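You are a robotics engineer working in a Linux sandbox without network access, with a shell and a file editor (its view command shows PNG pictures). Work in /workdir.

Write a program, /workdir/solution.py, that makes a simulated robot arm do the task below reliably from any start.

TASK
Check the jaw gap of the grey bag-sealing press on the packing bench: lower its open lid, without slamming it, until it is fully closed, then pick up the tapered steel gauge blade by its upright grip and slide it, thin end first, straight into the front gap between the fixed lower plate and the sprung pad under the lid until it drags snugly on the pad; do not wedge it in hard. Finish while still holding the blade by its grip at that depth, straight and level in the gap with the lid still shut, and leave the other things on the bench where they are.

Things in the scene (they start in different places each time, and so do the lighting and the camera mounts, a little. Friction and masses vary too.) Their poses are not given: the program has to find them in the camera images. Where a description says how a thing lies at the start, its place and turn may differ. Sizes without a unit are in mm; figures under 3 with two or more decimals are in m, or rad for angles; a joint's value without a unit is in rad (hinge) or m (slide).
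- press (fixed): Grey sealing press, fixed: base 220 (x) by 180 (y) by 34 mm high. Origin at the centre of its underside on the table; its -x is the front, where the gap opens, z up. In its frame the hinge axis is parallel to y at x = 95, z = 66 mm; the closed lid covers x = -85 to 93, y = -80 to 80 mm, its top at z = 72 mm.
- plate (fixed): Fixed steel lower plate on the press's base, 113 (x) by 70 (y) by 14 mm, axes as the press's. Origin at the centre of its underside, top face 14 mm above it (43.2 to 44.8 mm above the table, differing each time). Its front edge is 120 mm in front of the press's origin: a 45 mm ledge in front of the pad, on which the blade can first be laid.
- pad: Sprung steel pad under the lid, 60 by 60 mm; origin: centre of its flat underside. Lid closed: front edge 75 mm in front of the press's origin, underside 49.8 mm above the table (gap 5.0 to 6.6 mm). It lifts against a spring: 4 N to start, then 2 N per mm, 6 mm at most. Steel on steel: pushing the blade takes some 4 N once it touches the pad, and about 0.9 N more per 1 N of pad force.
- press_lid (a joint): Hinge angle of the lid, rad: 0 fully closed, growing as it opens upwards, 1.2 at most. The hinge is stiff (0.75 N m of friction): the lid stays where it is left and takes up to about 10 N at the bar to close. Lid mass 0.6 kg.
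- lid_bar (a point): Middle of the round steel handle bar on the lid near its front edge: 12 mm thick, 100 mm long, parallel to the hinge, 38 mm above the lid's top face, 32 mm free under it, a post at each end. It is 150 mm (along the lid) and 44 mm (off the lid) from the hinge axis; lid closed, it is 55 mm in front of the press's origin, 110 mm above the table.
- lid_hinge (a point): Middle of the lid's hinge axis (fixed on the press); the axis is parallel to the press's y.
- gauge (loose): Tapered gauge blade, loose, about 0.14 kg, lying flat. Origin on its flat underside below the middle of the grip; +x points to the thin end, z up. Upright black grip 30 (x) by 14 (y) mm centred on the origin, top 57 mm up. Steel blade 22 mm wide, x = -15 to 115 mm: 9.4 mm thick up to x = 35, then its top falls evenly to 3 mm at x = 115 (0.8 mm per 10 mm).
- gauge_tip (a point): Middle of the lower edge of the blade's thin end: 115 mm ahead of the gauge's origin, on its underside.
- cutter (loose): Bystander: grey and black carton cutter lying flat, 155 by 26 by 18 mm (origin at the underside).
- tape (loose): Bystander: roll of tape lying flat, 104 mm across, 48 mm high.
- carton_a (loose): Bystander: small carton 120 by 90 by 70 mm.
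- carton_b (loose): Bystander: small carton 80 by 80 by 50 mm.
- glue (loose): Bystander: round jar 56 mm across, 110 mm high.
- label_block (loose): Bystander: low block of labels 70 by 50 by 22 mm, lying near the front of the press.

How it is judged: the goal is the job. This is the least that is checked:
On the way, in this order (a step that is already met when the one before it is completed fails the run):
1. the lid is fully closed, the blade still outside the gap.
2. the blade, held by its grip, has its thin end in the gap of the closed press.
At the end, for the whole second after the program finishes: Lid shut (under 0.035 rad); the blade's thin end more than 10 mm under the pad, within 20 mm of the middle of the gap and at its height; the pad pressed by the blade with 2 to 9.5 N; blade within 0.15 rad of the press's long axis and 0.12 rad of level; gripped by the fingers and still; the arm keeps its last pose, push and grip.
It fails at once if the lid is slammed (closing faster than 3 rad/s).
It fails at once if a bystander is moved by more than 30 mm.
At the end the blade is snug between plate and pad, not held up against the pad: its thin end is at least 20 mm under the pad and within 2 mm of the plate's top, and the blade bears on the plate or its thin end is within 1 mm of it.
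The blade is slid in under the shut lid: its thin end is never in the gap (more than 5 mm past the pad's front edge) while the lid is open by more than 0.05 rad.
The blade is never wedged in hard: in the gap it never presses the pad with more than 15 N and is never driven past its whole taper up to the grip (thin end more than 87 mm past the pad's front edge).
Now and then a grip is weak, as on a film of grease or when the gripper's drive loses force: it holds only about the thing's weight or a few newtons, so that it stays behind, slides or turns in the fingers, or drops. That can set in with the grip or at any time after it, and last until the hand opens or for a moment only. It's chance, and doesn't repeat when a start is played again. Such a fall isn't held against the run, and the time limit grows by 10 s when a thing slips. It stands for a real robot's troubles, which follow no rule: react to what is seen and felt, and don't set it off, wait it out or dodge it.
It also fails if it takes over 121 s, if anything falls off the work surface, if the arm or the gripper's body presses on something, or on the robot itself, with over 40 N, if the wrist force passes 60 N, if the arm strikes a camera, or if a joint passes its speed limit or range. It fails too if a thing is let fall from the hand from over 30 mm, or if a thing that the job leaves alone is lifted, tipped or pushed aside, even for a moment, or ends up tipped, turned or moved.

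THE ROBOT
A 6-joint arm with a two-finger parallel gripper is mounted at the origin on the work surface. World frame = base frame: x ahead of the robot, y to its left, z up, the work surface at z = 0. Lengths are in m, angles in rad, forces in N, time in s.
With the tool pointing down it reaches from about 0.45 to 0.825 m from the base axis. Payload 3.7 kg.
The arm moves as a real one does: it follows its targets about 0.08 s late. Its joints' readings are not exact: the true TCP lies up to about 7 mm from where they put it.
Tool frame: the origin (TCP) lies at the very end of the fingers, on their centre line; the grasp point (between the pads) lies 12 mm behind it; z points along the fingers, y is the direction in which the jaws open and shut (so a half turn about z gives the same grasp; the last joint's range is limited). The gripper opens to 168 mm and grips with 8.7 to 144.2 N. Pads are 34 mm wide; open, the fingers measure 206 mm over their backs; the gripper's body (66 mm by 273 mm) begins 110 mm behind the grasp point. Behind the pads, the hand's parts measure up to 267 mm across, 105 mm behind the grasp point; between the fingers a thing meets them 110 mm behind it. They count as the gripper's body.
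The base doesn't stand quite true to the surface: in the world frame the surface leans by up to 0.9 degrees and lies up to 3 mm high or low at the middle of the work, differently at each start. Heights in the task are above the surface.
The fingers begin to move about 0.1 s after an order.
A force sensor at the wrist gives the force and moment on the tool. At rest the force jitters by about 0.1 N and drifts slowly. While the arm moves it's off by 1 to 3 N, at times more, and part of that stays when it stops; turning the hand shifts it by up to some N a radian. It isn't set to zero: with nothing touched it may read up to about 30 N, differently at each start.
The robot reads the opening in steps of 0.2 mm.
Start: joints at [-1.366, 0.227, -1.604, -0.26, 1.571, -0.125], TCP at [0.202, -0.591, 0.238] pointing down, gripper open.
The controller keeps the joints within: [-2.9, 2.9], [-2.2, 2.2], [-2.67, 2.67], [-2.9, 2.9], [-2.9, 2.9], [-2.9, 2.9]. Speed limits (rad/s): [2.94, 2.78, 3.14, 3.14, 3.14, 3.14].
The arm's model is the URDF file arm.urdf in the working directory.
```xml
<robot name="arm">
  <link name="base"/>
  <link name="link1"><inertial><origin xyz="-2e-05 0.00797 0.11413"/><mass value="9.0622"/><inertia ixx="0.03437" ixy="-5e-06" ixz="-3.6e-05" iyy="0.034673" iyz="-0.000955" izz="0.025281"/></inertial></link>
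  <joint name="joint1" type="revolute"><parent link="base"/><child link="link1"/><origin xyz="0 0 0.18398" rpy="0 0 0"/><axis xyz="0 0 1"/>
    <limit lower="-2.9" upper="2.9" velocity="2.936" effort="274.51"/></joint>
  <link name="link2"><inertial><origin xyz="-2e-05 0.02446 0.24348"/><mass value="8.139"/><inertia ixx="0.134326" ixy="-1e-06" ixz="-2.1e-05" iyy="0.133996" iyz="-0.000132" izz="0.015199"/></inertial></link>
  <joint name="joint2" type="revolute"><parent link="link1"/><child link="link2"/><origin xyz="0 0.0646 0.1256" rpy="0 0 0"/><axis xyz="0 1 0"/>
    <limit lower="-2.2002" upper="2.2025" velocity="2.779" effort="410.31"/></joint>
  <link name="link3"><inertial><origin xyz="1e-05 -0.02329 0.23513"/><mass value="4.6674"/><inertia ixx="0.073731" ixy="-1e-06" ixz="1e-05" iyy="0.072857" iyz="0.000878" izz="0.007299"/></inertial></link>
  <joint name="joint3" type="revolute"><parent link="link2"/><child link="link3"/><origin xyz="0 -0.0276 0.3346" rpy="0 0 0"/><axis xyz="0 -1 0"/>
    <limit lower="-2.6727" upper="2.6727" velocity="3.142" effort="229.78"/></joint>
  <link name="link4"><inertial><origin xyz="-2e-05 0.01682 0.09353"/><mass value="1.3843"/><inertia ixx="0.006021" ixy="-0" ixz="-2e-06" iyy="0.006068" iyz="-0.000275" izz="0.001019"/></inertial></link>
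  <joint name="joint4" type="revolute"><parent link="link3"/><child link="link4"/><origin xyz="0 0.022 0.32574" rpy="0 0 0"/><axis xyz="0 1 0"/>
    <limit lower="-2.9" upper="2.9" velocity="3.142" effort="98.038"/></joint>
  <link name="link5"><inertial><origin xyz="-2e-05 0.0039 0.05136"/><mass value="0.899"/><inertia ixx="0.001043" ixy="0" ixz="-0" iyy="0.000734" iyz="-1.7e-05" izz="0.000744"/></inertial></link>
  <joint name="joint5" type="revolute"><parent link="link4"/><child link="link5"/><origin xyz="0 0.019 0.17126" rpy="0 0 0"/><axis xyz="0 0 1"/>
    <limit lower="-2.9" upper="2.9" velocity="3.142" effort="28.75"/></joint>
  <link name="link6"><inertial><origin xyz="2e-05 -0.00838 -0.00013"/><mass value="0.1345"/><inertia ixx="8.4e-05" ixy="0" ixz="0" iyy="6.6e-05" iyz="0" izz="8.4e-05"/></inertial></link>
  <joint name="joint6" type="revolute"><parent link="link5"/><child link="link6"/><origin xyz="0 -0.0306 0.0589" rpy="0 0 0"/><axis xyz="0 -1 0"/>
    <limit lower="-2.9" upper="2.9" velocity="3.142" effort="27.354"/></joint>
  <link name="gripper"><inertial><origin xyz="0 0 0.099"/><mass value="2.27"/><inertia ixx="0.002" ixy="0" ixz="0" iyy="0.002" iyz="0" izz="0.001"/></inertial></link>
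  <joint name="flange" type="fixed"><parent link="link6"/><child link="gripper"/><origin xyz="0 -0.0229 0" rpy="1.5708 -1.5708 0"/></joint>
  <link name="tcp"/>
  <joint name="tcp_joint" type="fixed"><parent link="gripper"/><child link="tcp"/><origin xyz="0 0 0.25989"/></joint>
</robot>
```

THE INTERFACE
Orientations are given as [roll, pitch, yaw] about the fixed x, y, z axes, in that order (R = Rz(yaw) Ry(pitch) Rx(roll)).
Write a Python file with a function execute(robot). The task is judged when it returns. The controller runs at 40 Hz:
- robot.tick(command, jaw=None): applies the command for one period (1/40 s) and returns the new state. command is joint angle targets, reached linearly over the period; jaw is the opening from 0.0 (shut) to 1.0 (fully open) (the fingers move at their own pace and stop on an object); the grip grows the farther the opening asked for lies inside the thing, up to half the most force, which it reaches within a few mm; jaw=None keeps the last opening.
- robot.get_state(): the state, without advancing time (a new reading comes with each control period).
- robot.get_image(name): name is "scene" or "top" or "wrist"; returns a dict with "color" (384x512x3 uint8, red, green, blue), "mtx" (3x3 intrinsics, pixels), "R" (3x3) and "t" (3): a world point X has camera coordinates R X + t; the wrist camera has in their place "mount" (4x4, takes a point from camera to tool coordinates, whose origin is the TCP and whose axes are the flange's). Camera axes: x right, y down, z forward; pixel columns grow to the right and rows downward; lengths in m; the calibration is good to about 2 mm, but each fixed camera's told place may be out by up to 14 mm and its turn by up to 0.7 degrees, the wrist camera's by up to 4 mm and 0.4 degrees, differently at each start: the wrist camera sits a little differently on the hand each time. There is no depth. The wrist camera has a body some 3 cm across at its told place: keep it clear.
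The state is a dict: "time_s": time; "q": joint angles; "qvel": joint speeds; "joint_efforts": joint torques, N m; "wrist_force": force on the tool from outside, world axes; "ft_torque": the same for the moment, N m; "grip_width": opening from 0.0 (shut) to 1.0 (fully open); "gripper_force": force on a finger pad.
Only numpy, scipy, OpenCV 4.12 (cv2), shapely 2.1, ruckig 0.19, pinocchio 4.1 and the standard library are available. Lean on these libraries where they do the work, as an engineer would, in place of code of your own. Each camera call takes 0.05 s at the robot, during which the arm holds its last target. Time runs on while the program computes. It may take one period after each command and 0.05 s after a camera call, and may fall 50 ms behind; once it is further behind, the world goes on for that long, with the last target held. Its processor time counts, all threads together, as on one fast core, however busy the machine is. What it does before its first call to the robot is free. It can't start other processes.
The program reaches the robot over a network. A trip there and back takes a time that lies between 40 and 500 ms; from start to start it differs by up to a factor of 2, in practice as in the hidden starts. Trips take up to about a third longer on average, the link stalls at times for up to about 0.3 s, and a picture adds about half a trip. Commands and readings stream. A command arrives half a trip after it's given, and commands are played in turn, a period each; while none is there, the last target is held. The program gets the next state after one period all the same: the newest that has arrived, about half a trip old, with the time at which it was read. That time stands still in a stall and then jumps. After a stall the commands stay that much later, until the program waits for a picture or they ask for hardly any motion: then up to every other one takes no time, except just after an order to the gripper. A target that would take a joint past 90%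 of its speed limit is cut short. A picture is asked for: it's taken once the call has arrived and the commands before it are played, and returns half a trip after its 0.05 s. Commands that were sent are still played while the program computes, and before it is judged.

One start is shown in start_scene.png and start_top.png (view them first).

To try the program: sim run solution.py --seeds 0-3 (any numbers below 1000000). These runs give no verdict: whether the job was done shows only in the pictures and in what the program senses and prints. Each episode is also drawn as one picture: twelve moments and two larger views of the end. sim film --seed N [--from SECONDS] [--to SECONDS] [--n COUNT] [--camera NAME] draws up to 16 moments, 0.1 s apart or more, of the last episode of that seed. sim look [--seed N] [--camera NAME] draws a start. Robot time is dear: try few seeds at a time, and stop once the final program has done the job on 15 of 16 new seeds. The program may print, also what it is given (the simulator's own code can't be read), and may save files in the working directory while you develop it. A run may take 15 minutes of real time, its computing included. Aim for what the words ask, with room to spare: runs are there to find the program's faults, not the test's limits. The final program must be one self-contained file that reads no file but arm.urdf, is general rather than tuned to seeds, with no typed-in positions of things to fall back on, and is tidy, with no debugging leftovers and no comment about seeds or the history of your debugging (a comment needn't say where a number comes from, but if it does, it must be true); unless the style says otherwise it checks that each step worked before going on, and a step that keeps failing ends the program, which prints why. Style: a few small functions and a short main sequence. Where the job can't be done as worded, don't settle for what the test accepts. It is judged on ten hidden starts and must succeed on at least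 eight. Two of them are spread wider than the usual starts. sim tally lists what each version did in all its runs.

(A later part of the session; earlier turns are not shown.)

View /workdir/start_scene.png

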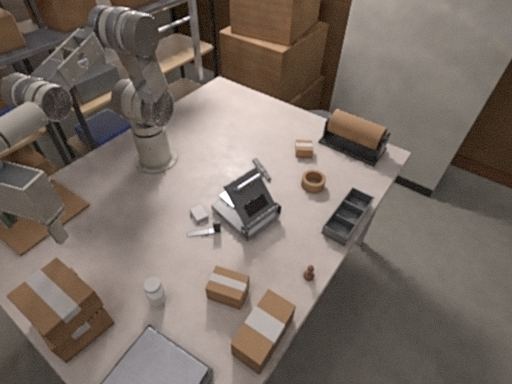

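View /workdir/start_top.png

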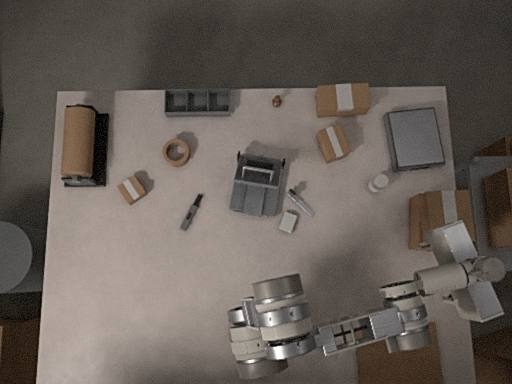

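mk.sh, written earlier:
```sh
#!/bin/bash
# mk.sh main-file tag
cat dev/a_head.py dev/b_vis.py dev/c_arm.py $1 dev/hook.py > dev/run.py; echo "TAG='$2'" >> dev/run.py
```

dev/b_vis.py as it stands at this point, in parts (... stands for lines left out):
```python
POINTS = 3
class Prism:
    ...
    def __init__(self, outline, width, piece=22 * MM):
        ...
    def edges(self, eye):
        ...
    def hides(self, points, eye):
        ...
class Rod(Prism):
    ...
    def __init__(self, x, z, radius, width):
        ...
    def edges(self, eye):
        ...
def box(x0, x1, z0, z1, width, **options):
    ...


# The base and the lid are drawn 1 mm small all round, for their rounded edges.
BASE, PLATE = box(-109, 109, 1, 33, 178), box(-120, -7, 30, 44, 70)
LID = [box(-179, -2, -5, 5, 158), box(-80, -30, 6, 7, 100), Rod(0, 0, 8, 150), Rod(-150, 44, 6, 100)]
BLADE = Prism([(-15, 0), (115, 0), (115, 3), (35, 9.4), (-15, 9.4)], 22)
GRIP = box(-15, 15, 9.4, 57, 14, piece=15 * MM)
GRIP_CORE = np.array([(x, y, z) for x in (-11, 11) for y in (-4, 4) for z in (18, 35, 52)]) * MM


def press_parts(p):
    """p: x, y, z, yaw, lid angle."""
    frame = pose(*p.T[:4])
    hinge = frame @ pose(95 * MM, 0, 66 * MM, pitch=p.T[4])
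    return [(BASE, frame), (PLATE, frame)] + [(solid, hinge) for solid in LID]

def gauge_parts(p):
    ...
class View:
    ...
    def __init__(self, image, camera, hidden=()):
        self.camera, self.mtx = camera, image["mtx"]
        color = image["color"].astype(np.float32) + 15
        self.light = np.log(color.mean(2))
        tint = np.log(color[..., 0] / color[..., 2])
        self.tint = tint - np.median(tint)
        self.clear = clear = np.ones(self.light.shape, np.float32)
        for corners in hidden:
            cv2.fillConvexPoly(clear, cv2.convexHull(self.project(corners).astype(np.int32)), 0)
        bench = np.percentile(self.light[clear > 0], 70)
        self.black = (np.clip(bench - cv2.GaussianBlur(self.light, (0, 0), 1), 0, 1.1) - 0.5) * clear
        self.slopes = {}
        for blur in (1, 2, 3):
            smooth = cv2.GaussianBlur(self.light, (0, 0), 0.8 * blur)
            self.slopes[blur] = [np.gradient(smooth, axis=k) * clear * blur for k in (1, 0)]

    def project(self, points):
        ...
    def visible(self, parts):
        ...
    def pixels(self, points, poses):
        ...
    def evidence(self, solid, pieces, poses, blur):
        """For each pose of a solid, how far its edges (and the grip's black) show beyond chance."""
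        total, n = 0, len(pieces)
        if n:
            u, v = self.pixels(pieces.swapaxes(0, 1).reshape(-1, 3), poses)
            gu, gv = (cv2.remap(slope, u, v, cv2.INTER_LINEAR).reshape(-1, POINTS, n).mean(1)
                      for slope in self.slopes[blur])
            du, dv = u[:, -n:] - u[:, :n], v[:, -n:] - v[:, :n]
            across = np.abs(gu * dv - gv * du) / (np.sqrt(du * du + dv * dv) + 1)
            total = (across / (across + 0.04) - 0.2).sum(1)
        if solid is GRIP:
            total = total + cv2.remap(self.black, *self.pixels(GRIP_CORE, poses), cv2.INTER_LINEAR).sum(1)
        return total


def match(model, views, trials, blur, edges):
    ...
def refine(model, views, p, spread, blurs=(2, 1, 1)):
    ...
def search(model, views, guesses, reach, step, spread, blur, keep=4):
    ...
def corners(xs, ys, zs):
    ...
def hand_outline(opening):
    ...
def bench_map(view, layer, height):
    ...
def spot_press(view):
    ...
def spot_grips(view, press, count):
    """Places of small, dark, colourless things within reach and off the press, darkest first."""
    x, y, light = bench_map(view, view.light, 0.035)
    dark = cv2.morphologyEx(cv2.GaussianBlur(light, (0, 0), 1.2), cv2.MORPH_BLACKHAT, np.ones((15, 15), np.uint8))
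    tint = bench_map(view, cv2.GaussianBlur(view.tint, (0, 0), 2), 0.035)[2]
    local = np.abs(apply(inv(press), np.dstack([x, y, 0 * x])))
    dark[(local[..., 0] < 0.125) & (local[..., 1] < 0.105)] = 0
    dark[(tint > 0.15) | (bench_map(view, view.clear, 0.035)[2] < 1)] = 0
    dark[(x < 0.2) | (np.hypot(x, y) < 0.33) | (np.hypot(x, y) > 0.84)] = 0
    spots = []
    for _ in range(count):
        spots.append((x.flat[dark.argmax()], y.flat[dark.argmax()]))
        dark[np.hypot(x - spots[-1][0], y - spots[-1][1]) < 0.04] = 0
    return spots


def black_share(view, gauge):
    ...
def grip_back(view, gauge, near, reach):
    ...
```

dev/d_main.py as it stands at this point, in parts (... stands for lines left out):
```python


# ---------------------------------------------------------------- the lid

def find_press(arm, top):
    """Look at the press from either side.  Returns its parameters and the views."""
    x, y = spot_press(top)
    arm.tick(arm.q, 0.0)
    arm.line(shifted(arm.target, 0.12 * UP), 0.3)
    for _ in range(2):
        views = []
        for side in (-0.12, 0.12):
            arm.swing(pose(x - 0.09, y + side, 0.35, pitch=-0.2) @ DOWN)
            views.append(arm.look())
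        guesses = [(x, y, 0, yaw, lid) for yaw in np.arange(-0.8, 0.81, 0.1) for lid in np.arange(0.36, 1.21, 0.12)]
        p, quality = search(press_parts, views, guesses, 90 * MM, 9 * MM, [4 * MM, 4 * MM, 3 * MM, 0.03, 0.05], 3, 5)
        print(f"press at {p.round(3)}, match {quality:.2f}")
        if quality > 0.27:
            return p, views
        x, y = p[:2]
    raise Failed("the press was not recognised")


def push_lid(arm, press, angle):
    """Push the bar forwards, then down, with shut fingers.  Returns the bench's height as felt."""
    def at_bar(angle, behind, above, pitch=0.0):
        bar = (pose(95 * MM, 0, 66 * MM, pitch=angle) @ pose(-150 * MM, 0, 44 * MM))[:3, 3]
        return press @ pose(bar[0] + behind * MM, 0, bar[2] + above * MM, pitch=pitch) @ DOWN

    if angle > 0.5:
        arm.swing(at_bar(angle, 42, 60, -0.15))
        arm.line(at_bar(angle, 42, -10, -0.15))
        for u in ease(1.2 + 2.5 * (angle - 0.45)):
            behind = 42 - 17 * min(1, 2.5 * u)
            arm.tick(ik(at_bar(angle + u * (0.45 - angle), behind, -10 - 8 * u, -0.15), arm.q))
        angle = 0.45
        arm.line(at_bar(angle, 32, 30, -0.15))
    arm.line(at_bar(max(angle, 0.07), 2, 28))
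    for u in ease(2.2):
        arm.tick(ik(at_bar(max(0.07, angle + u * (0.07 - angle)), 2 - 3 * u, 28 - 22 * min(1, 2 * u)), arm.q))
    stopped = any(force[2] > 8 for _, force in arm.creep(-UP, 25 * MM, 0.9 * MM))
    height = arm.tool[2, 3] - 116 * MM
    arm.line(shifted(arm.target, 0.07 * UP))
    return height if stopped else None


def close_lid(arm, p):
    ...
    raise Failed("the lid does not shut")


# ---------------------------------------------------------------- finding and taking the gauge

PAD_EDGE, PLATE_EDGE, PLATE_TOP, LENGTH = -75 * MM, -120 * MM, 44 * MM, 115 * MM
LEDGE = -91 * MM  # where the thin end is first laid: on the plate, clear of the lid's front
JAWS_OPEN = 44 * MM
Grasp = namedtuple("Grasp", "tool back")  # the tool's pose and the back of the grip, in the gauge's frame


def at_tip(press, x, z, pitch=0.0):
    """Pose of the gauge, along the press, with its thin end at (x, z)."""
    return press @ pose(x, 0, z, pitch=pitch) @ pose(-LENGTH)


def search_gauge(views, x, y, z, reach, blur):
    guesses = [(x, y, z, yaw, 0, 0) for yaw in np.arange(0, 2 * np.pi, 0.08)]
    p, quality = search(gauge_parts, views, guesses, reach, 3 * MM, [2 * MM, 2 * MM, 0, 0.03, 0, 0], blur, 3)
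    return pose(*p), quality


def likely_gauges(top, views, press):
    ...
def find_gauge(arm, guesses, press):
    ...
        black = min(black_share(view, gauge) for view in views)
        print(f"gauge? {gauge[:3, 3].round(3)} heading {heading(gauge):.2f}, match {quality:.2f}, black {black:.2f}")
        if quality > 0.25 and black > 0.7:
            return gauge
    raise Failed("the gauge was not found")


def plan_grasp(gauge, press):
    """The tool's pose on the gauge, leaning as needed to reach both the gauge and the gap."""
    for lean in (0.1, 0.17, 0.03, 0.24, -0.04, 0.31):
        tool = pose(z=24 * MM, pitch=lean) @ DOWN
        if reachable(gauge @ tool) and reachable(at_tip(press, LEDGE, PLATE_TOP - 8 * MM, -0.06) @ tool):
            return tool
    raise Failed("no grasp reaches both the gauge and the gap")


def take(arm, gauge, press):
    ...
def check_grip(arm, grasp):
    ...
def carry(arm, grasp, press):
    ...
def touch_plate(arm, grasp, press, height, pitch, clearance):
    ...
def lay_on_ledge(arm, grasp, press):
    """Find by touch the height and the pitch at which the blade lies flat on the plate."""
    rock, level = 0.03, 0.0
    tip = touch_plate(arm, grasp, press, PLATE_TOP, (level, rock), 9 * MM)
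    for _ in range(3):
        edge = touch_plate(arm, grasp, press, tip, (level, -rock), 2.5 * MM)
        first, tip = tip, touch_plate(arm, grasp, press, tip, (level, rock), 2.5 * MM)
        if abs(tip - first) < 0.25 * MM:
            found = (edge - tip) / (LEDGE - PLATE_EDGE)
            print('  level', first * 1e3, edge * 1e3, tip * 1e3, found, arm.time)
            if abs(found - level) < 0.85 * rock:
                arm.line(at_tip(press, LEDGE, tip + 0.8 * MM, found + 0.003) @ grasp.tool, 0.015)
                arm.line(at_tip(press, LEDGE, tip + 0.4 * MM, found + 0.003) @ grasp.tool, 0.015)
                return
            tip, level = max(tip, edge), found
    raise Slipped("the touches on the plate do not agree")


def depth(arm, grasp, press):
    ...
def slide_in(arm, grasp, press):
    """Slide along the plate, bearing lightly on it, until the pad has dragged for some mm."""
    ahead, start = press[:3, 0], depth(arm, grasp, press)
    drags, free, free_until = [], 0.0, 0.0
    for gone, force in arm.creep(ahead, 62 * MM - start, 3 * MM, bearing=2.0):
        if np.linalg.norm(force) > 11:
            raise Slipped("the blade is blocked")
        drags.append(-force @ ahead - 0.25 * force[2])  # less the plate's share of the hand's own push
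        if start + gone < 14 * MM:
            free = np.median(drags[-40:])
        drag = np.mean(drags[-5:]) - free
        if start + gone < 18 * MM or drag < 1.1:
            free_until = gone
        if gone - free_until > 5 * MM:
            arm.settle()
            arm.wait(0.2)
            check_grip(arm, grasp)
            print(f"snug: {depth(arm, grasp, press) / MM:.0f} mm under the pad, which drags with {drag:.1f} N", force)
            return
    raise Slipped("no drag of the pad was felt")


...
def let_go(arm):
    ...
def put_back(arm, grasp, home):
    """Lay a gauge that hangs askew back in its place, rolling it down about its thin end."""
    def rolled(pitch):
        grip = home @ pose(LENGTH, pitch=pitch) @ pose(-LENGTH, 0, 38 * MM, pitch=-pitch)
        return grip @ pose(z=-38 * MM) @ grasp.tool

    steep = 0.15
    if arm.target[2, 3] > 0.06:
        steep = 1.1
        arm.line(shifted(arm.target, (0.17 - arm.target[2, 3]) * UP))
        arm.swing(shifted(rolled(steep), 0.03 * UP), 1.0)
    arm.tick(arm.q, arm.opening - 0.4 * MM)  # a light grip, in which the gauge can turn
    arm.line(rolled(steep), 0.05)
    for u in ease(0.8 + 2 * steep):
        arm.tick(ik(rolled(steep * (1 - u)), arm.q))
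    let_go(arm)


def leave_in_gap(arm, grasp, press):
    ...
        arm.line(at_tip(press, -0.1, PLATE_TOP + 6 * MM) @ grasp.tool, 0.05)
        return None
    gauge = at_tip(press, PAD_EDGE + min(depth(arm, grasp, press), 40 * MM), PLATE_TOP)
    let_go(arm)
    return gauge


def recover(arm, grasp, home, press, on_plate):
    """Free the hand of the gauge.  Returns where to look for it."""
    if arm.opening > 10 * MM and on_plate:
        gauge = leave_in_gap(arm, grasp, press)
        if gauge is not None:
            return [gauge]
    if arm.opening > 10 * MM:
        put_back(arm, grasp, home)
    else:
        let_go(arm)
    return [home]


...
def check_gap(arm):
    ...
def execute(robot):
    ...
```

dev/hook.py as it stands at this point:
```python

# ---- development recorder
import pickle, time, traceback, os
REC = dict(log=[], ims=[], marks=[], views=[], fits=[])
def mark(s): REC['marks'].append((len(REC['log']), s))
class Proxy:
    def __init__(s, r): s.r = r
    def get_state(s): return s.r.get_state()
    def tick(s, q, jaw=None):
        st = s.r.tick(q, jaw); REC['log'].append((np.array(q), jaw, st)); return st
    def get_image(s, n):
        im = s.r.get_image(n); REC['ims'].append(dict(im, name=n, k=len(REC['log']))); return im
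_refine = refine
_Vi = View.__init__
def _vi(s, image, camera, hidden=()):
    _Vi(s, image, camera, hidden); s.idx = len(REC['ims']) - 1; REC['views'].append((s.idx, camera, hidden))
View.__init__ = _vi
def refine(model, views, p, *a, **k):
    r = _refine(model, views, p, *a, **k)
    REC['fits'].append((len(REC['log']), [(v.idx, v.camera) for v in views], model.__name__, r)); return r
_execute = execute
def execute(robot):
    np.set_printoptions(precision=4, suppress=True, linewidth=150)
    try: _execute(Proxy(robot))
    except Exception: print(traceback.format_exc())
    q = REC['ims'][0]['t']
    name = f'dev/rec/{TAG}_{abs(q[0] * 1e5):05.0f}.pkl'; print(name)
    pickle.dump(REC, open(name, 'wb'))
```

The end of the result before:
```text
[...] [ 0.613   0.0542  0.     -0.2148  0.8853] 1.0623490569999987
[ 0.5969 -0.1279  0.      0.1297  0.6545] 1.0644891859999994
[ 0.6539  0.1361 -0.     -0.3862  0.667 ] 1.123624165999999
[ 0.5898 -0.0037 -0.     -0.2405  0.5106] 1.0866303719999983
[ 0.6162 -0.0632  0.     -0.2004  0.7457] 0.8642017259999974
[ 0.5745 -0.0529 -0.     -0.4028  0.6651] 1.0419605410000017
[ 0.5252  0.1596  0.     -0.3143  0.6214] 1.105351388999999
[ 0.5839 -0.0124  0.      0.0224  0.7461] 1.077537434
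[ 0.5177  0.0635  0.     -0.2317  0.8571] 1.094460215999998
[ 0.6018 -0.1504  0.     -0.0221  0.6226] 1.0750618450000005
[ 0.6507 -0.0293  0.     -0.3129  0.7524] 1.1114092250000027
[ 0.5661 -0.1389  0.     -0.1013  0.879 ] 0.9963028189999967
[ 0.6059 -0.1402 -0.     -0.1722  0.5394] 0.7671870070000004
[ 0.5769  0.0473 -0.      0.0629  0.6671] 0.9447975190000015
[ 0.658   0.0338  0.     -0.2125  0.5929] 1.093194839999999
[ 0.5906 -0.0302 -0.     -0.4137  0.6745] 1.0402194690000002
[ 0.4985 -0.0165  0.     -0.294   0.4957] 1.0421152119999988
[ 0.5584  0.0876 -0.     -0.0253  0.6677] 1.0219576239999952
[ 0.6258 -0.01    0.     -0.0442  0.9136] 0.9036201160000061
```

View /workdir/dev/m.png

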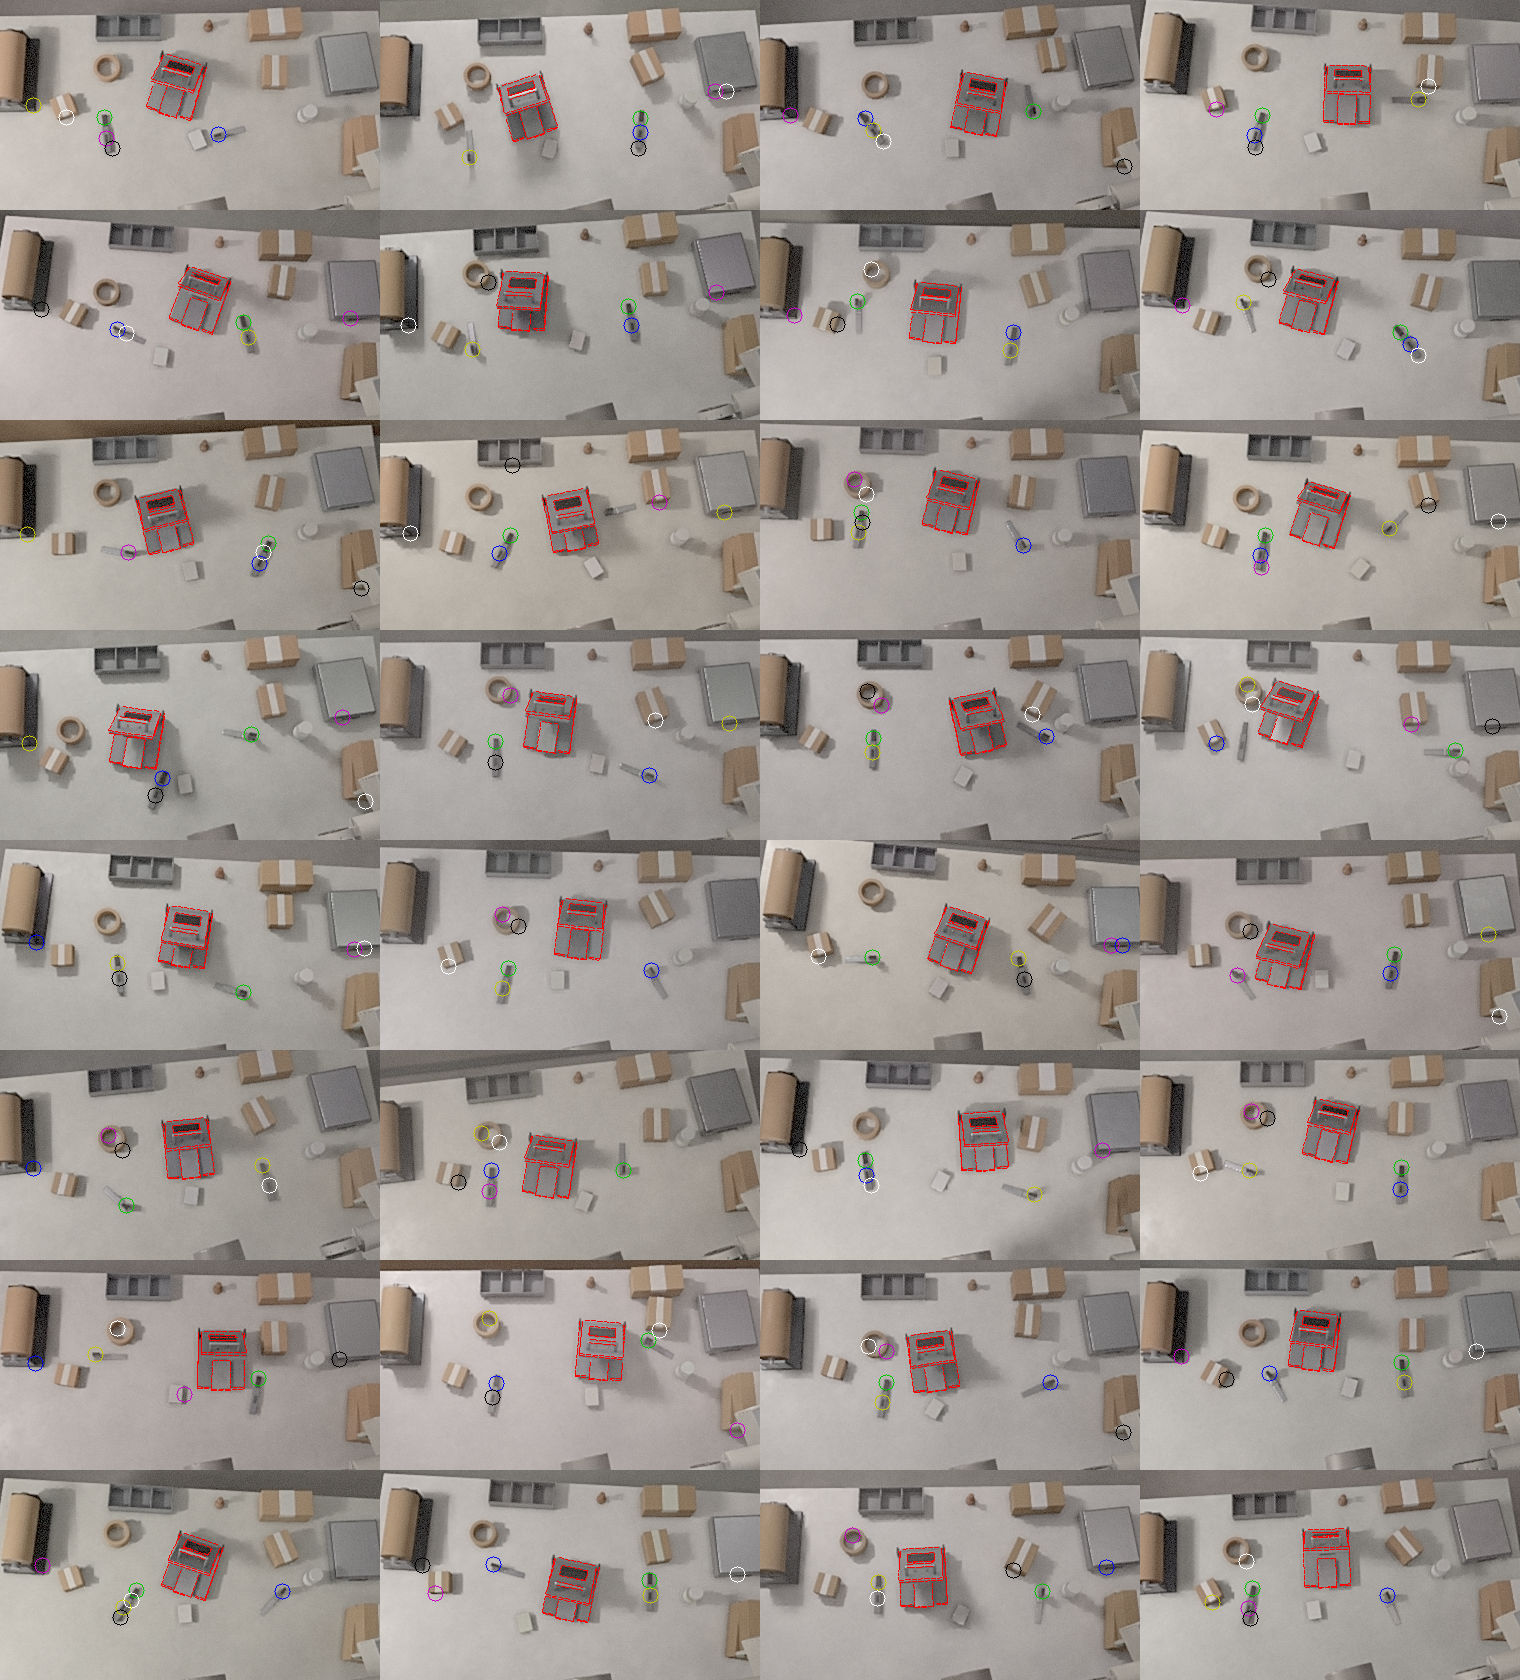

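```bash
cd /workdir; python3 - <<'E'
s=open('dev/b_vis.py').read()
s=s.replace('''    tint = bench_map(''','''    dark += 0.5 * bench_map(view, view.black + 0.5, 0.035)[2]
    tint = bench_map(''')
open('dev/b_vis.py','w').write(s)
s=open('dev/d_main.py').read()
a=s.index("def find_press");b=s.index("def push_lid")
s=s[:a]+'''def survey(arm, x, y):
    """Two views from high up, from either side of a place."""
    views = []
    for side in (-0.12, 0.12):
        arm.swing(pose(x - 0.09, y + side, 0.35, pitch=-0.2) @ DOWN)
        views.append(arm.look())
    return views


def find_press(arm):
    """Returns the press's parameters and the views that show it."""
    arm.tick(arm.q, 0.0)
    top = arm.look_from_top()
    rough = spot_press(top)
    arm.line(shifted(arm.target, 0.12 * UP), 0.3)
    views = survey(arm, *rough[:2])
    for reach, turn in ((45 * MM, 0.2), (0.126, 0.8)):
        guesses = [(*rough[:3], rough[3] + yaw, lid)
                   for yaw in np.arange(-turn, turn + 0.01, 0.1) for lid in np.arange(0.24, 1.21, 0.08)]
        p, quality = search(press_parts, views, guesses, reach, 7 * MM, [4 * MM, 4 * MM, 3 * MM, 0.03, 0.05], 3)
        print(f"press at {p[:3].round(3)}, turned {p[3]:.2f}, lid {p[4]:.2f}, match {quality:.2f}")
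        if quality > 0.27:
            seen, _ = search(press_parts, [top], [p], 44 * MM, 4 * MM, [3 * MM, 3 * MM, 0, 0, 0], 1, 1)
            top.camera = shifted(top.camera, (p - seen)[:3])  # brought into line with the wrist camera
            return p, [top, *views]
    raise Failed("the press was not recognised")


'''+s[b:]
a=s.index("def search_gauge");b=s.index("def plan_grasp")
s=s[:a]+'''def search_gauge(views, x, y, z, rolls, blur):
    guesses = [(x, y, z + 11 * MM * abs(np.sin(roll)), yaw, 0, roll)
               for yaw in np.arange(0, 2 * np.pi, 0.08) for roll in rolls]
    reach = 27 * MM if len(rolls) == 1 else 45 * MM
    p, quality = search(gauge_parts, views, guesses, reach, 3 * MM, [2 * MM, 2 * MM, 0, 0.03, 0, 0], blur, 3)
    return pose(*p), quality


def likely_gauges(views, press, rolls):
    """Poses at which the gauge may lie, the best match first."""
    spots = []
    for view in views:
        spots += [spot for spot in spot_grips(view, press, 4)
                  if all(np.hypot(*np.subtract(spot, other)) > 25 * MM for other in spots)]
    fits = [search_gauge(views, x, y, press[2, 3], rolls, 1) for x, y in spots]
    for g, q in sorted(fits, key=lambda fit: -fit[1])[:3]: print('  cand', len(fits), g[:3, 3], round(heading(g), 2), round(g[2, 1], 1), q)
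    return [gauge for gauge, _ in sorted(fits, key=lambda fit: -fit[1])[:4]]


def find_gauge(arm, guesses, press, rolls):
    """Look closely at each guess, from both sides, until one shows the blade and its black grip."""
    lid = [apply(press, corners((-87, 95), (-82, 82), (60, 72)))]
    for guess in guesses:
        above = pose(*guess[:2, 3], press[2, 3] + 0.19, heading(guess))
        if not reachable(above @ DOWN):
            continue
        above = above @ pose(yaw=wrist_excess(above @ DOWN, 2.5))
        spots = filter(reachable, [above @ pose(-0.03, side) @ DOWN for side in (-0.13, 0.13)])
        views = []
        for spot in sorted(spots, key=lambda T: np.linalg.norm((T - arm.target)[:3, 3])):
            arm.swing(spot @ pose(yaw=-wrist_excess(spot, 2.85)))
            views.append(arm.look(lid))
        if views:
            gauge, quality = search_gauge(views, *guess[:2, 3], guess[2, 3] - 11 * MM * abs(guess[2, 1]), rolls, 2)
            black = min(black_share(view, gauge) for view in views)
            print(f"gauge? {gauge[:3, 3].round(3)}, turned {heading(gauge):.2f}, match {quality:.2f}, black {black:.2f}", gauge[2, 1])
            if quality > 0.3 and black > 0.7:
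                return gauge
    return None


'''+s[b:]
s=s.replace('''JAWS_OPEN = 44 * MM
''','''JAWS_OPEN = 44 * MM
UPRIGHT, ANY_WAY = (0,), (0, 1.48, -1.48)  # rolls of the gauge: on its underside, or on either side too
''')
s=s.replace("tool = pose(z=24 * MM, pitch=lean) @ DOWN","tool = pose((-1 - 33 * lean) * MM, 0, 24 * MM, pitch=lean) @ DOWN")
s=s.replace("PLATE_TOP, (level, rock), 9 * MM)","PLATE_TOP, (level, rock), 10 * MM)")
s=s.replace("62 * MM - start","66 * MM - start").replace("drag < 1.1","drag < 0.9").replace("- 0.25 * force[2]","- 0.2 * force[2]").replace("free_until > 5 * MM","free_until > 5.5 * MM")
s=s.replace("arm.opening - 0.4 * MM","arm.opening - 0.2 * MM")
a=s.index("def recover");
s=s[:a]+'''def stand_up(arm, gauge):
    """Roll a gauge that lies on its side about its lower edge, until it settles on its underside."""
    side, turn = np.sign(gauge[2, 1]), 0.95
    edge = pose(*gauge[:2, 3], gauge[2, 3] - 11 * MM, heading(gauge))
    for lean in (0.45, 0.2, 0.7, 0.0, 0.9):
        for yaw in (np.pi / 2, -np.pi / 2):
            tool = pose(0, -side * 36 * MM, (17 * np.sin(lean) + 8) * MM, roll=side * lean) @ pose(yaw=yaw) @ DOWN
            ends = [edge @ pose(z=-8 * MM, roll=-side * angle) @ tool for angle in (0, turn)]
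            if all(reachable(T) and not wrist_excess(T, 2.7) for T in ends):
                arm.tick(arm.q, 56 * MM)
                arm.swing(shifted(edge @ tool, 0.16 * UP))
                arm.line(edge @ tool, 0.12)
                any(force[2] > 3 for _, force in arm.creep(-UP, 14 * MM, 1 * MM))
                arm.line(shifted(arm.tool, 1.5 * MM * UP))
                arm.jaws(0.0)
                tool = inv(edge) @ arm.target
                for u in ease(2.0):
                    arm.tick(ik(edge @ pose(z=min(1, 4 * u) * 7 * MM, roll=-side * turn * u) @ tool, arm.q))
                arm.jaws(70 * MM)
                arm.line(shifted(arm.target, 0.15 * UP))
                return edge @ pose(0, side * 11 * MM)
    raise Failed("the gauge lies on its side, out of reach")


def free_hand(arm, grasp, home, press, on_plate):
    """Set the gauge down and open the hand.  Returns where it should be, or None if it fell."""
    if arm.opening > 10 * MM and on_plate:
        gauge = leave_in_gap(arm, grasp, press)
        if gauge is not None:
            return gauge
    if arm.opening > 10 * MM:
        put_back(arm, grasp, home)
        return home
    at_home = np.linalg.norm((arm.target - home)[:3, 3]) < 0.06
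    arm.line(shifted(arm.target, (0.22 - arm.target[2, 3]) * UP))
    return home if at_home else None


def find_again(arm, guess, home, press):
    """The gauge, upright, after a slip: where it was set down, or else along the way it was carried."""
    gauge = None if guess is None else find_gauge(arm, [guess], press, UPRIGHT)
    if gauge is None:
        arm.tick(arm.q, 0.0)
        middle = (home + at_tip(press, LEDGE, 0))[:2, 3] / 2
        gauge = find_gauge(arm, likely_gauges(survey(arm, *middle), press, ANY_WAY), press, ANY_WAY)
    for _ in range(2):
        if gauge is not None and gauge[2, 2] < 0.5:
            gauge = find_gauge(arm, [stand_up(arm, gauge)], press, ANY_WAY)
    return gauge if gauge is not None and gauge[2, 2] > 0.5 else None


# ---------------------------------------------------------------- the job

def check_gap(arm):
    p, views = find_press(arm)
    mark('lid')
    press = close_lid(arm, p)
    REC['press'] = press
    gauge = find_gauge(arm, likely_gauges(views, press, UPRIGHT), press, UPRIGHT)
    for _ in range(4):
        if gauge is None:
            raise Failed("the gauge was not found")
        grasp, gauge = take(arm, gauge, press)
        REC['tool'] = grasp.tool
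        on_plate = gauge[2, 3] > press[2, 3] + PLATE_TOP / 2
        mark('taken')
        try:
            if on_plate:
                arm.line(shifted(arm.target, press[:3, 0] * (LEDGE - PAD_EDGE - depth(arm, grasp, press))), 0.03)
            else:
                home = gauge
                carry(arm, grasp, press)
                on_plate = True
                arm.line(at_tip(press, LEDGE, PLATE_TOP + 14 * MM, 0.03) @ grasp.tool, 0.1)
            mark('ledge')
            lay_on_ledge(arm, grasp, press)
            mark('slide')
            slide_in(arm, grasp, press)
            return
        except Slipped as reason:
            print(f"{arm.time:.0f} s: {reason}; taking it again")
            mark('recover')
            gauge = find_again(arm, free_hand(arm, grasp, home, press, on_plate), home, press)
    raise Failed("the gauge keeps slipping")


def execute(robot):
    try:
        check_gap(Arm(robot))
    except Failed as reason:
        print(f"stopped: {reason}")
'''
open('dev/d_main.py','w').write(s)
s=open('dev/hook.py').read()
s=s.replace("    q = REC['ims']","""    g = [(s['time_s'], s['gripper_force']) for _, _, s in REC['log'] if .076 < s['grip_width'] < .088 and s['gripper_force'] < 60]
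    print('  low grip', [round(t, 1) for t, f in g][::4])
    q = REC['ims']""")
open('dev/hook.py','w').write(s)
E
dev/mk.sh dev/d_main.py m2; sim run dev/run.py --seeds 3,4,6,9,12,15 || true
```

```text
seed 3: stopped at 35.12 s: the force at the wrist passed 60 N (35.12 s, 4.37 s of it while the program computed)
  peaks (forces smoothed over 0.04 s; joint_speed as a share of its limit): {'wrist_N': 61.02, 'joint_speed': 0.54}
  printed:
    press at [ 0.587 -0.049  0.001], turned 0.05, lid 0.74, match 0.38
    lid seen at -0.042 rad, match 0.40 [ 0.5882 -0.0496 -0.0051  0.0481 -0.0418] -0.0068089198830164205
      cand 8 [ 0.5488  0.5947 -0.0068] 1.53 0.0 0.541529
      cand 8 [ 0.5859 -0.3417 -0.0068] 1.64 0.0 0.49455857
      cand 8 [ 0.4624  0.2665 -0.0068] 2.99 0.0 0.37556508
    gauge? [ 0.556  0.59  -0.007], turned -0.07, match 0.44, black 1.00 0.0
seed 4: stopped at 31.61 s: the force at the wrist passed 60 N (31.61 s, 4.92 s of it while the program computed)
  peaks (forces smoothed over 0.04 s; joint_speed as a share of its limit): {'wrist_N': 64.93, 'joint_speed': 0.54}
  printed:
    press at [ 0.633 -0.031 -0.003], turned -0.25, lid 0.83, match 0.35
    lid seen at 0.025 rad, match 0.38 [ 0.6328 -0.033  -0.0077 -0.2522  0.025 ] -0.0015581665950348406
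      cand 9 [ 0.56    0.5947 -0.0016] 1.5 0.0 0.5490169
      cand 9 [ 0.4911  0.2777 -0.0016] -1.92 0.0 0.43248007
      cand 9 [ 0.4911  0.2777 -0.0016] -1.92 0.0 0.4324227
    gauge? [ 0.555  0.592 -0.002], turned -0.07, match 0.38, black 1.00 0.0
seed 6: stopped at 32.22 s: the force at the wrist passed 60 N (32.22 s, 3.91 s of it while the program computed)
  peaks (forces smoothed over 0.04 s; joint_speed as a share of its limit): {'wrist_N': 66.32, 'joint_speed': 0.57}
  printed:
    press at [0.576 0.038 0.004], turned -0.07, lid 0.76, match 0.40
    lid seen at 0.013 rad, match 0.41 [ 0.5762  0.038  -0.0008 -0.075   0.0126] -0.001592382375352211
      cand 7 [ 0.553   0.5969 -0.0016] 1.55 0.0 0.5067882
      cand 7 [ 0.6057  0.3393 -0.0016] -3.12 0.0 0.4155654
      cand 7 [ 0.51   -0.2656 -0.0016] 3.08 0.0 0.37626174
    gauge? [ 0.563  0.592 -0.002], turned -0.38, match 0.41, black 1.00 0.0
seed 9: stopped at 35.26 s: the force at the wrist passed 60 N (35.26 s, 4.35 s of it while the program computed)
  peaks (forces smoothed over 0.04 s; joint_speed as a share of its limit): {'wrist_N': 66.38, 'joint_speed': 0.4}
  printed:
    press at [ 0.585 -0.014 -0.001], turned 0.17, lid 0.51, match 0.40
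    lid seen at -0.019 rad, match 0.40 [ 0.5843 -0.0149 -0.0038  0.1664 -0.0188] -0.004647020765641621
      cand 9 [ 0.5554  0.5935 -0.0046] 1.49 0.0 0.5276842
      cand 9 [ 0.6148 -0.1678 -0.0046] -1.35 0.0 0.37972364
      cand 9 [ 0.6148 -0.1678 -0.0046] -1.35 0.0 0.37970227
    gauge? [ 0.566  0.618 -0.005], turned 1.75, match 0.34, black 1.00 0.0
seed 12: stopped at 34.58 s: the force at the wrist passed 60 N (34.58 s, 4.6 s of it while the program computed)
  peaks (forces smoothed over 0.04 s; joint_speed as a share of its limit): {'wrist_N': 68.17, 'joint_speed': 0.58}
  printed:
    press at [0.557 0.189 0.002], turned -0.19, lid 0.80, match 0.44
    lid seen at -0.028 rad, match 0.44 [ 0.5572  0.1875 -0.0013 -0.1968 -0.0282] -0.004466884876135294
      cand 9 [ 0.5536  0.592  -0.0045] 1.54 0.0 0.5307724
      cand 9 [ 0.4055  0.0906 -0.0045] 2.73 0.0 0.4681158
      cand 9 [ 0.5411 -0.2601 -0.0045] 1.31 0.0 0.4126092
    gauge? [ 0.556  0.596 -0.004], turned -0.39, match 0.35, black 1.00 0.0
seed 15: ran (72.83 s, 4.71 s of it while the program computed)
  peaks (forces smoothed over 0.04 s; joint_speed as a share of its limit): {'wrist_N': 21.89, 'joint_speed': 0.63}
  printed:
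    press at [0.626 0.175 0.   ], turned -0.27, lid 0.67, match 0.41
    lid seen at -0.020 rad, match 0.41 [ 0.6289  0.1742 -0.0012 -0.2794 -0.0202] -0.004610768932449008
      cand 10 [ 0.4891 -0.4711 -0.0046] 1.56 0.0 0.2958402
      cand 10 [ 0.5734  0.3409 -0.0046] 3.07 0.0 0.28195372
      cand 10 [ 0.2856 -0.6411 -0.0046] -0.01 0.0 0.27478933
    gauge? [ 0.493 -0.477 -0.005], turned 1.58, match 0.34, black 0.92 0.0
      moved -1.214306433183765e-14 -10.499999999999966 42.2333
      moved -1.214306433183765e-14 -10.499999999999966 47.775
      level 49.29382090952932 49.80265525621014 49.22352097221317 0.01997014772403334 59.9167
      moved -1.214306433183765e-14 -10.499999999999966 71.2083
    snug: 39 mm under the pad, which drags with 2.1 N [-3.0131  1.0226  4.3675]
      low grip [37.0]
    dev/rec/m2_01547.pkl
seed 3 drawn, picture: /workdir/pics/film_21_3.png
seed 4 drawn, picture: /workdir/pics/film_21_4.png
seed 6 drawn, picture: /workdir/pics/film_21_6.png
seed 9 drawn, picture: /workdir/pics/film_21_9.png
seed 12 drawn, picture: /workdir/pics/film_21_12.png
seed 15 drawn, picture: /workdir/pics/film_21_15.png
6 run
```

```bash
cd /workdir; python3 - <<'E'
s=open('dev/b_vis.py').read()
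s=s.replace('''for z in (18, 35, 52)]) * MM
''','''for z in (18, 35, 52)]) * MM
AROUND = np.array([(x, y, 5) for x in (-35, 30, 60, 85, 110) for y in (-26, 26)] + [(-40, 0, 30), (130, 0, 5)]) * MM
''')
s=s.replace('''            total = total + cv2.remap(self.black, *self.pixels(GRIP_CORE, poses), cv2.INTER_LINEAR).sum(1)
        return total
''','''            total = total + (self.darkness(GRIP_CORE, poses) - self.darkness(AROUND, poses)).sum(1)
        return total

    def darkness(self, points, poses):
        return cv2.remap(self.black, *self.pixels(points, poses), cv2.INTER_LINEAR)
''')
s=s.replace("self.black = (np.clip(bench - cv2.GaussianBlur(self.light, (0, 0), 1), 0, 1.1) - 0.5) * clear","self.black = np.clip(bench - cv2.GaussianBlur(self.light, (0, 0), 1), 0, 1.3) * clear")
s=s.replace("view.black + 0.5","view.black")
open('dev/b_vis.py','w').write(s)
s=open('dev/hook.py').read()
s=s.replace("im = s.r.get_image(n); REC['ims'].append(dict(im, name=n, k=len(REC['log']))); return im","""im = s.r.get_image(n); REC['ims'].append(dict(im, name=n, k=len(REC['log']))); return im""")
s=s.replace("except Exception: print","except BaseException: print")
open('dev/hook.py','w').write(s)
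E
cat > dev/t7.py <<'E'
exec(open('dev/an.py').read())
def mark(s):pass
exec(open('dev/d_main.py').read().replace("[:3]: print","[:0]: print"))
def stats(vs,g):
    parts=[(BLADE,g),(GRIP,g)];o=[]
    for v in vs:
        seen=v.visible(parts);core=v.darkness(GRIP_CORE,g[None])[0];ar=v.darkness(AROUND,g[None])[0]
        e=v.evidence(BLADE,seen[0],g[None],1);e2=v.evidence(BLADE,seen[1],g[None],1)
        o.append([len(seen[0]),np.sum(e)/max(1,len(seen[0])),np.sum(e2)/max(1,len(seen[1])),np.sort(core)[2],np.median(ar)])
    return np.array(o).round(2).tolist()
for f in sorted(glob.glob('dev/rec/[em]*.pkl')):
    R=load(f);V=views(R)
    if len(V)<3: continue
    pf=[x for x in R['fits'] if x[2]=='press_parts' and len(x[1])==2];p=max(pf,key=lambda x:x[3][1])[3][0]
    gf=[x for x in R['fits'] if x[2]=='gauge_parts']
    vs=[V[0],V[1],V[2]]
    if gf: V[0].camera=[c for i,c in gf[0][1] if i==0][0]
    print(f,p)
    press=pose(*p[:4]);spots=[]
    for v in vs: spots+=[s for s in spot_grips(v,press,4) if all(np.hypot(*np.subtract(s,o))>.025 for o in spots)]
    for g,q in sorted([search_gauge(vs,x,y,p[2],UPRIGHT,1) for x,y in spots],key=lambda f:-f[1])[:4]: print('  ',g[:2,3],round(heading(g),2),round(q,2),stats(vs,g))
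    for x in {tuple(i for i,c in x[1]):x for x in gf if len(x[1])==2}.values():
        vs=[V[i] for i,c in x[1]]
        g,q=search_gauge(vs,*x[3][0][:2],p[2],UPRIGHT,2);print('   close',g[:2,3],round(heading(g),2),round(q,2),stats(vs,g))
        for s in spot_grips(vs[0],press,3)+spot_grips(vs[1],press,3):
            if np.hypot(*(s-g[:2,3]))>.04:
                h,q=search_gauge(vs,*s,p[2],UPRIGHT,2)
                if q>.3: print('     false',h[:2,3],round(q,2),stats(vs,h))
E
OMP_NUM_THREADS=1 python3 dev/t7.py
```

```text
dev/rec/e1_01335.pkl [ 0.6275  0.0317 -0.0003 -0.2933  0.731 ]
   [0.561  0.5976] 1.55 0.61 [[20.0, 0.55, 0.45, 1.03, 0.2], [0.0, 0.0, 0.0, 0.0, 0.0], [0.0, 0.0, 0.0, 0.0, 0.0]]
   [0.5114 0.3001] -3.02 0.55 [[20.0, 0.41, 0.32, 0.29, 0.0], [5.0, 0.19, 0.37, 0.0, 0.0], [5.0, 0.55, 0.39, 0.56, 0.0]]
   [0.5114 0.3002] -3.02 0.55 [[20.0, 0.41, 0.32, 0.29, 0.0], [5.0, 0.19, 0.37, 0.0, 0.0], [5.0, 0.55, 0.39, 0.56, 0.0]]
   [ 0.4321 -0.1208] -1.32 0.45 [[20.0, 0.42, 0.38, 0.55, 0.0], [0.0, 0.0, 0.0, 0.0, 0.0], [0.0, 0.0, 0.0, 0.0, 0.0]]
dev/rec/e2_01335.pkl [ 0.6287  0.0322  0.0002 -0.291   0.7199]
   [0.5597 0.5988] 1.55 0.61 [[20.0, 0.55, 0.45, 1.03, 0.2], [0.0, 0.0, 0.0, 0.0, 0.0], [0.0, 0.0, 0.0, 0.0, 0.0]]
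   [0.5598 0.5981] 1.42 0.58 [[20.0, 0.49, 0.43, 1.01, 0.23], [0.0, 0.0, 0.0, 0.0, 0.0], [0.0, 0.0, 0.0, 0.0, 0.0]]
   [ 0.431  -0.1185] -1.3 0.47 [[20.0, 0.38, 0.39, 0.5, 0.01], [14.0, 0.38, 0.0, 0.0, 0.0], [20.0, 0.34, 0.42, 0.67, 0.06]]
   [0.5094 0.3079] -2.95 0.46 [[20.0, 0.39, 0.38, 0.56, 0.0], [19.0, 0.44, 0.42, 0.0, 0.0], [16.0, 0.33, 0.21, 0.4, 0.0]]
   close [ 0.435  -0.1175] -1.27 0.55 [[20.0, 0.38, 0.41, 0.71, 0.02], [20.0, 0.37, 0.45, 0.64, 0.02]]
     false [ 0.7125 -0.068 ] 0.38 [[0.0, 0.0, 0.0, 0.0, 0.0], [20.0, 0.2, 0.41, 0.93, 0.29]]
     false [ 0.4313 -0.1019] 0.32 [[20.0, 0.16, 0.19, 0.6, 0.03], [20.0, 0.16, 0.18, 0.55, 0.01]]
dev/rec/e2_04045.pkl [ 0.5543 -0.1319 -0.0018 -0.2549  0.5702]
   [0.5507 0.6019] 1.53 0.64 [[20.0, 0.56, 0.43, 1.26, 0.25], [0.0, 0.0, 0.0, 0.0, 0.0], [0.0, 0.0, 0.0, 0.0, 0.0]]
   [ 0.5065 -0.3376] 0.07 0.61 [[20.0, 0.4, 0.46, 0.8, 0.17], [19.0, 0.32, 0.36, 1.03, 0.16], [18.0, 0.36, 0.45, 1.11, 0.24]]
   [0.5206 0.3158] -2.54 0.41 [[24.0, 0.43, 0.48, 0.65, 0.0], [0.0, 0.0, 0.0, 0.0, 0.0], [20.0, 0.27, 0.1, 0.0, 0.02]]
   [0.4691 0.2812] 0.63 0.41 [[28.0, 0.46, 0.28, 0.53, 0.0], [0.0, 0.0, 0.0, 0.0, 0.0], [20.0, 0.31, 0.18, 0.02, 0.01]]
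   close [ 0.5118 -0.3363] 0.07 0.43 [[20.0, 0.33, 0.27, 0.6, 0.08], [20.0, 0.22, 0.36, 0.6, 0.05]]
     false [ 0.5946 -0.2255] 0.35 [[17.0, 0.04, 0.25, 0.76, 0.22], [17.0, 0.11, 0.18, 0.79, 0.22]]
     false [ 0.6271 -0.235 ] 0.44 [[20.0, 0.22, 0.39, 1.02, 0.3], [20.0, 0.25, 0.32, 0.95, 0.3]]
dev/rec/e2_04949.pkl [ 0.5615  0.1563 -0.0029  0.2665  0.7065]
   [0.3648 0.3769] 0.09 0.57 [[20.0, 0.37, 0.41, 0.46, 0.0], [18.0, 0.33, 0.52, 0.97, 0.03], [19.0, 0.28, 0.38, 0.62, 0.01]]
   [0.5489 0.6025] 1.56 0.49 [[20.0, 0.44, 0.29, 0.94, 0.36], [0.0, 0.0, 0.0, 0.0, 0.0], [16.0, 0.37, 0.38, 1.0, 0.47]]
   [0.5402 0.663 ] 1.11 0.44 [[27.0, 0.38, 0.36, 0.75, 0.39], [0.0, 0.0, 0.0, 0.0, 0.0], [8.0, 0.24, 0.26, 0.86, 0.21]]
   [ 0.5022 -0.2832] 3.02 0.43 [[20.0, 0.38, 0.55, 0.74, 0.0], [20.0, 0.22, 0.08, 0.1, 0.11], [0.0, 0.0, 0.0, 0.0, 0.0]]
   close [0.3658 0.375 ] 0.1 0.46 [[20.0, 0.36, 0.35, 0.58, 0.02], [20.0, 0.36, 0.25, 0.51, 0.03]]
dev/rec/m1_01065.pkl [ 0.6552  0.6059 -0.0142 -0.7775  0.3185]
   [ 0.5503 -0.2069] -2.77 0.54 [[20.0, 0.4, 0.45, 0.84, 0.05], [0.0, 0.0, 0.0, 0.0, 0.0], [0.0, 0.0, 0.0, 0.0, 0.0]]
   [0.4936 0.2735] -1.95 0.51 [[20.0, 0.36, 0.31, 0.08, 0.0], [22.0, 0.38, 0.31, 0.46, 0.01], [9.0, 0.49, 0.38, 0.7, 0.0]]
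   [0.4936 0.2735] -1.95 0.51 [[20.0, 0.36, 0.31, 0.08, 0.0], [22.0, 0.38, 0.3, 0.46, 0.01], [9.0, 0.49, 0.38, 0.7, 0.0]]
   [ 0.4832 -0.2271] 0.2 0.46 [[20.0, 0.42, 0.37, 0.61, 0.02], [0.0, 0.0, 0.0, 0.0, 0.0], [0.0, 0.0, 0.0, 0.0, 0.0]]
dev/rec/m1_02093.pkl [0.6652 0.629  0.0063 0.599  0.2507]
   [0.5546 0.5944] 1.55 0.55 [[20.0, 0.38, 0.35, 0.63, 0.17], [22.0, 0.42, 0.31, 1.21, 0.29], [20.0, 0.41, 0.21, 0.95, 0.05]]
   [ 0.6737 -0.0308] -1.4 0.53 [[20.0, 0.48, 0.46, 1.14, 0.39], [0.0, 0.0, 0.0, 0.0, 0.0], [0.0, 0.0, 0.0, 0.0, 0.0]]
   [ 0.6786 -0.1014] 1.26 0.48 [[20.0, 0.37, 0.46, 0.98, 0.37], [4.0, 0.28, 0.0, 0.0, 0.0], [0.0, 0.0, 0.0, 0.0, 0.0]]
   [0.6837 0.0239] -2.96 0.41 [[22.0, 0.23, 0.52, 0.51, 0.0], [18.0, 0.17, 0.24, 0.0, 0.1], [0.0, 0.0, 0.0, 0.0, 0.0]]
dev/rec/m1_02291.pkl [ 0.6064  0.0944  0.0001 -0.1626  0.807 ]
   [0.5534 0.5901] 1.53 0.64 [[20.0, 0.55, 0.48, 1.18, 0.18], [0.0, 0.0, 0.0, 0.0, 0.0], [7.0, 0.21, 0.28, 0.25, 0.0]]
   [0.5777 0.3425] -2.72 0.6 [[20.0, 0.42, 0.49, 0.54, 0.0], [20.0, 0.29, 0.46, 0.7, 0.0], [19.0, 0.39, 0.47, 0.59, 0.0]]
   [ 0.5267 -0.254 ] -2.36 0.47 [[20.0, 0.37, 0.33, 0.57, 0.06], [20.0, 0.39, 0.21, 0.78, 0.06], [2.0, 0.27, 0.0, 0.0, 0.0]]
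   [ 0.4675 -0.3093] 0.71 0.41 [[20.0, 0.35, 0.33, 0.66, 0.03], [20.0, 0.32, 0.16, 0.51, 0.05], [4.0, 0.03, 0.0, 0.0, 0.0]]
   close [0.5833 0.3437] -2.69 0.63 [[18.0, 0.34, 0.44, 0.89, 0.0], [20.0, 0.39, 0.42, 0.88, 0.03]]
     false [0.5065 0.4253] 0.38 [[11.0, 0.25, 0.19, 0.91, 0.0], [19.0, 0.04, 0.15, 0.78, 0.04]]
     false [0.5065 0.4253] 0.38 [[11.0, 0.25, 0.19, 0.91, 0.0], [19.0, 0.04, 0.15, 0.78, 0.04]]
     false [0.4718 0.4329] 0.34 [[20.0, 0.18, 0.21, 0.75, 0.0], [18.0, 0.06, 0.14, 0.85, 0.05]]
dev/rec/m1_04530.pkl [ 0.6253  0.1611 -0.0026 -0.1361  0.5167]
   [0.5585 0.5889] 1.61 0.6 [[20.0, 0.4, 0.4, 1.19, 0.37], [0.0, 0.0, 0.0, 0.0, 0.0], [19.0, 0.46, 0.43, 1.3, 0.45]]
   [0.4442 0.3608] 0.15 0.59 [[20.0, 0.37, 0.48, 0.53, 0.0], [19.0, 0.41, 0.54, 0.94, 0.0], [18.0, 0.34, 0.36, 0.05, 0.0]]
   [ 0.557 -0.243] -2.88 0.49 [[20.0, 0.38, 0.5, 0.78, 0.0], [20.0, 0.24, 0.21, 0.38, 0.07], [0.0, 0.0, 0.0, 0.0, 0.0]]
   [ 0.4903 -0.25  ] 0.03 0.45 [[20.0, 0.43, 0.38, 0.6, 0.0], [20.0, 0.35, 0.09, 0.53, 0.07], [0.0, 0.0, 0.0, 0.0, 0.0]]
   close [0.4454 0.3589] 0.13 0.59 [[19.0, 0.37, 0.47, 0.7, 0.0], [19.0, 0.46, 0.35, 0.63, 0.03]]
     false [0.4454 0.3589] 0.59 [[19.0, 0.37, 0.47, 0.7, 0.0], [19.0, 0.46, 0.35, 0.63, 0.03]]
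   close [0.4477 0.3579] 0.13 0.6 [[19.0, 0.4, 0.45, 0.79, 0.0], [19.0, 0.47, 0.37, 0.6, 0.02]]
     false [0.5558 0.5893] 0.56 [[0.0, 0.0, 0.0, 0.0, 0.0], [16.0, 0.39, 0.35, 1.3, 0.36]]
dev/rec/m2_01547.pkl [ 0.6263  0.1745  0.0003 -0.2743  0.6656]
   [0.5735 0.341 ] 3.02 0.41 [[20.0, 0.37, 0.22, 0.08, 0.0], [20.0, 0.3, 0.26, 0.07, 0.04], [9.0, 0.43, 0.33, 0.68, 0.0]]
   [ 0.488  -0.4701] 1.54 0.4 [[20.0, 0.32, 0.37, 0.5, 0.0], [5.0, 0.25, 0.0, 0.0, 0.0], [0.0, 0.0, 0.0, 0.0, 0.0]]
   [0.4739 0.3395] 0.07 0.34 [[20.0, 0.38, 0.16, 0.26, 0.0], [20.0, 0.37, 0.1, 0.41, 0.0], [11.0, 0.47, 0.0, 0.0, 0.0]]
   [ 0.2768 -0.6363] 1.54 0.34 [[21.0, 0.12, 0.36, 0.73, 0.09], [0.0, 0.0, 0.0, 0.0, 0.0], [0.0, 0.0, 0.0, 0.0, 0.0]]
   close [ 0.4898 -0.4762] 1.55 0.42 [[19.0, 0.27, 0.14, 0.33, 0.0], [19.0, 0.36, 0.29, 0.66, 0.0]]
     false [ 0.5971 -0.3559] 0.33 [[7.0, -0.01, 0.01, 0.42, 0.0], [7.0, 0.2, 0.31, 0.8, 0.0]]
     false [ 0.5814 -0.6264] 0.46 [[0.0, 0.0, 0.0, 0.0, 0.0], [6.0, 0.28, 0.29, 0.76, 0.0]]
```

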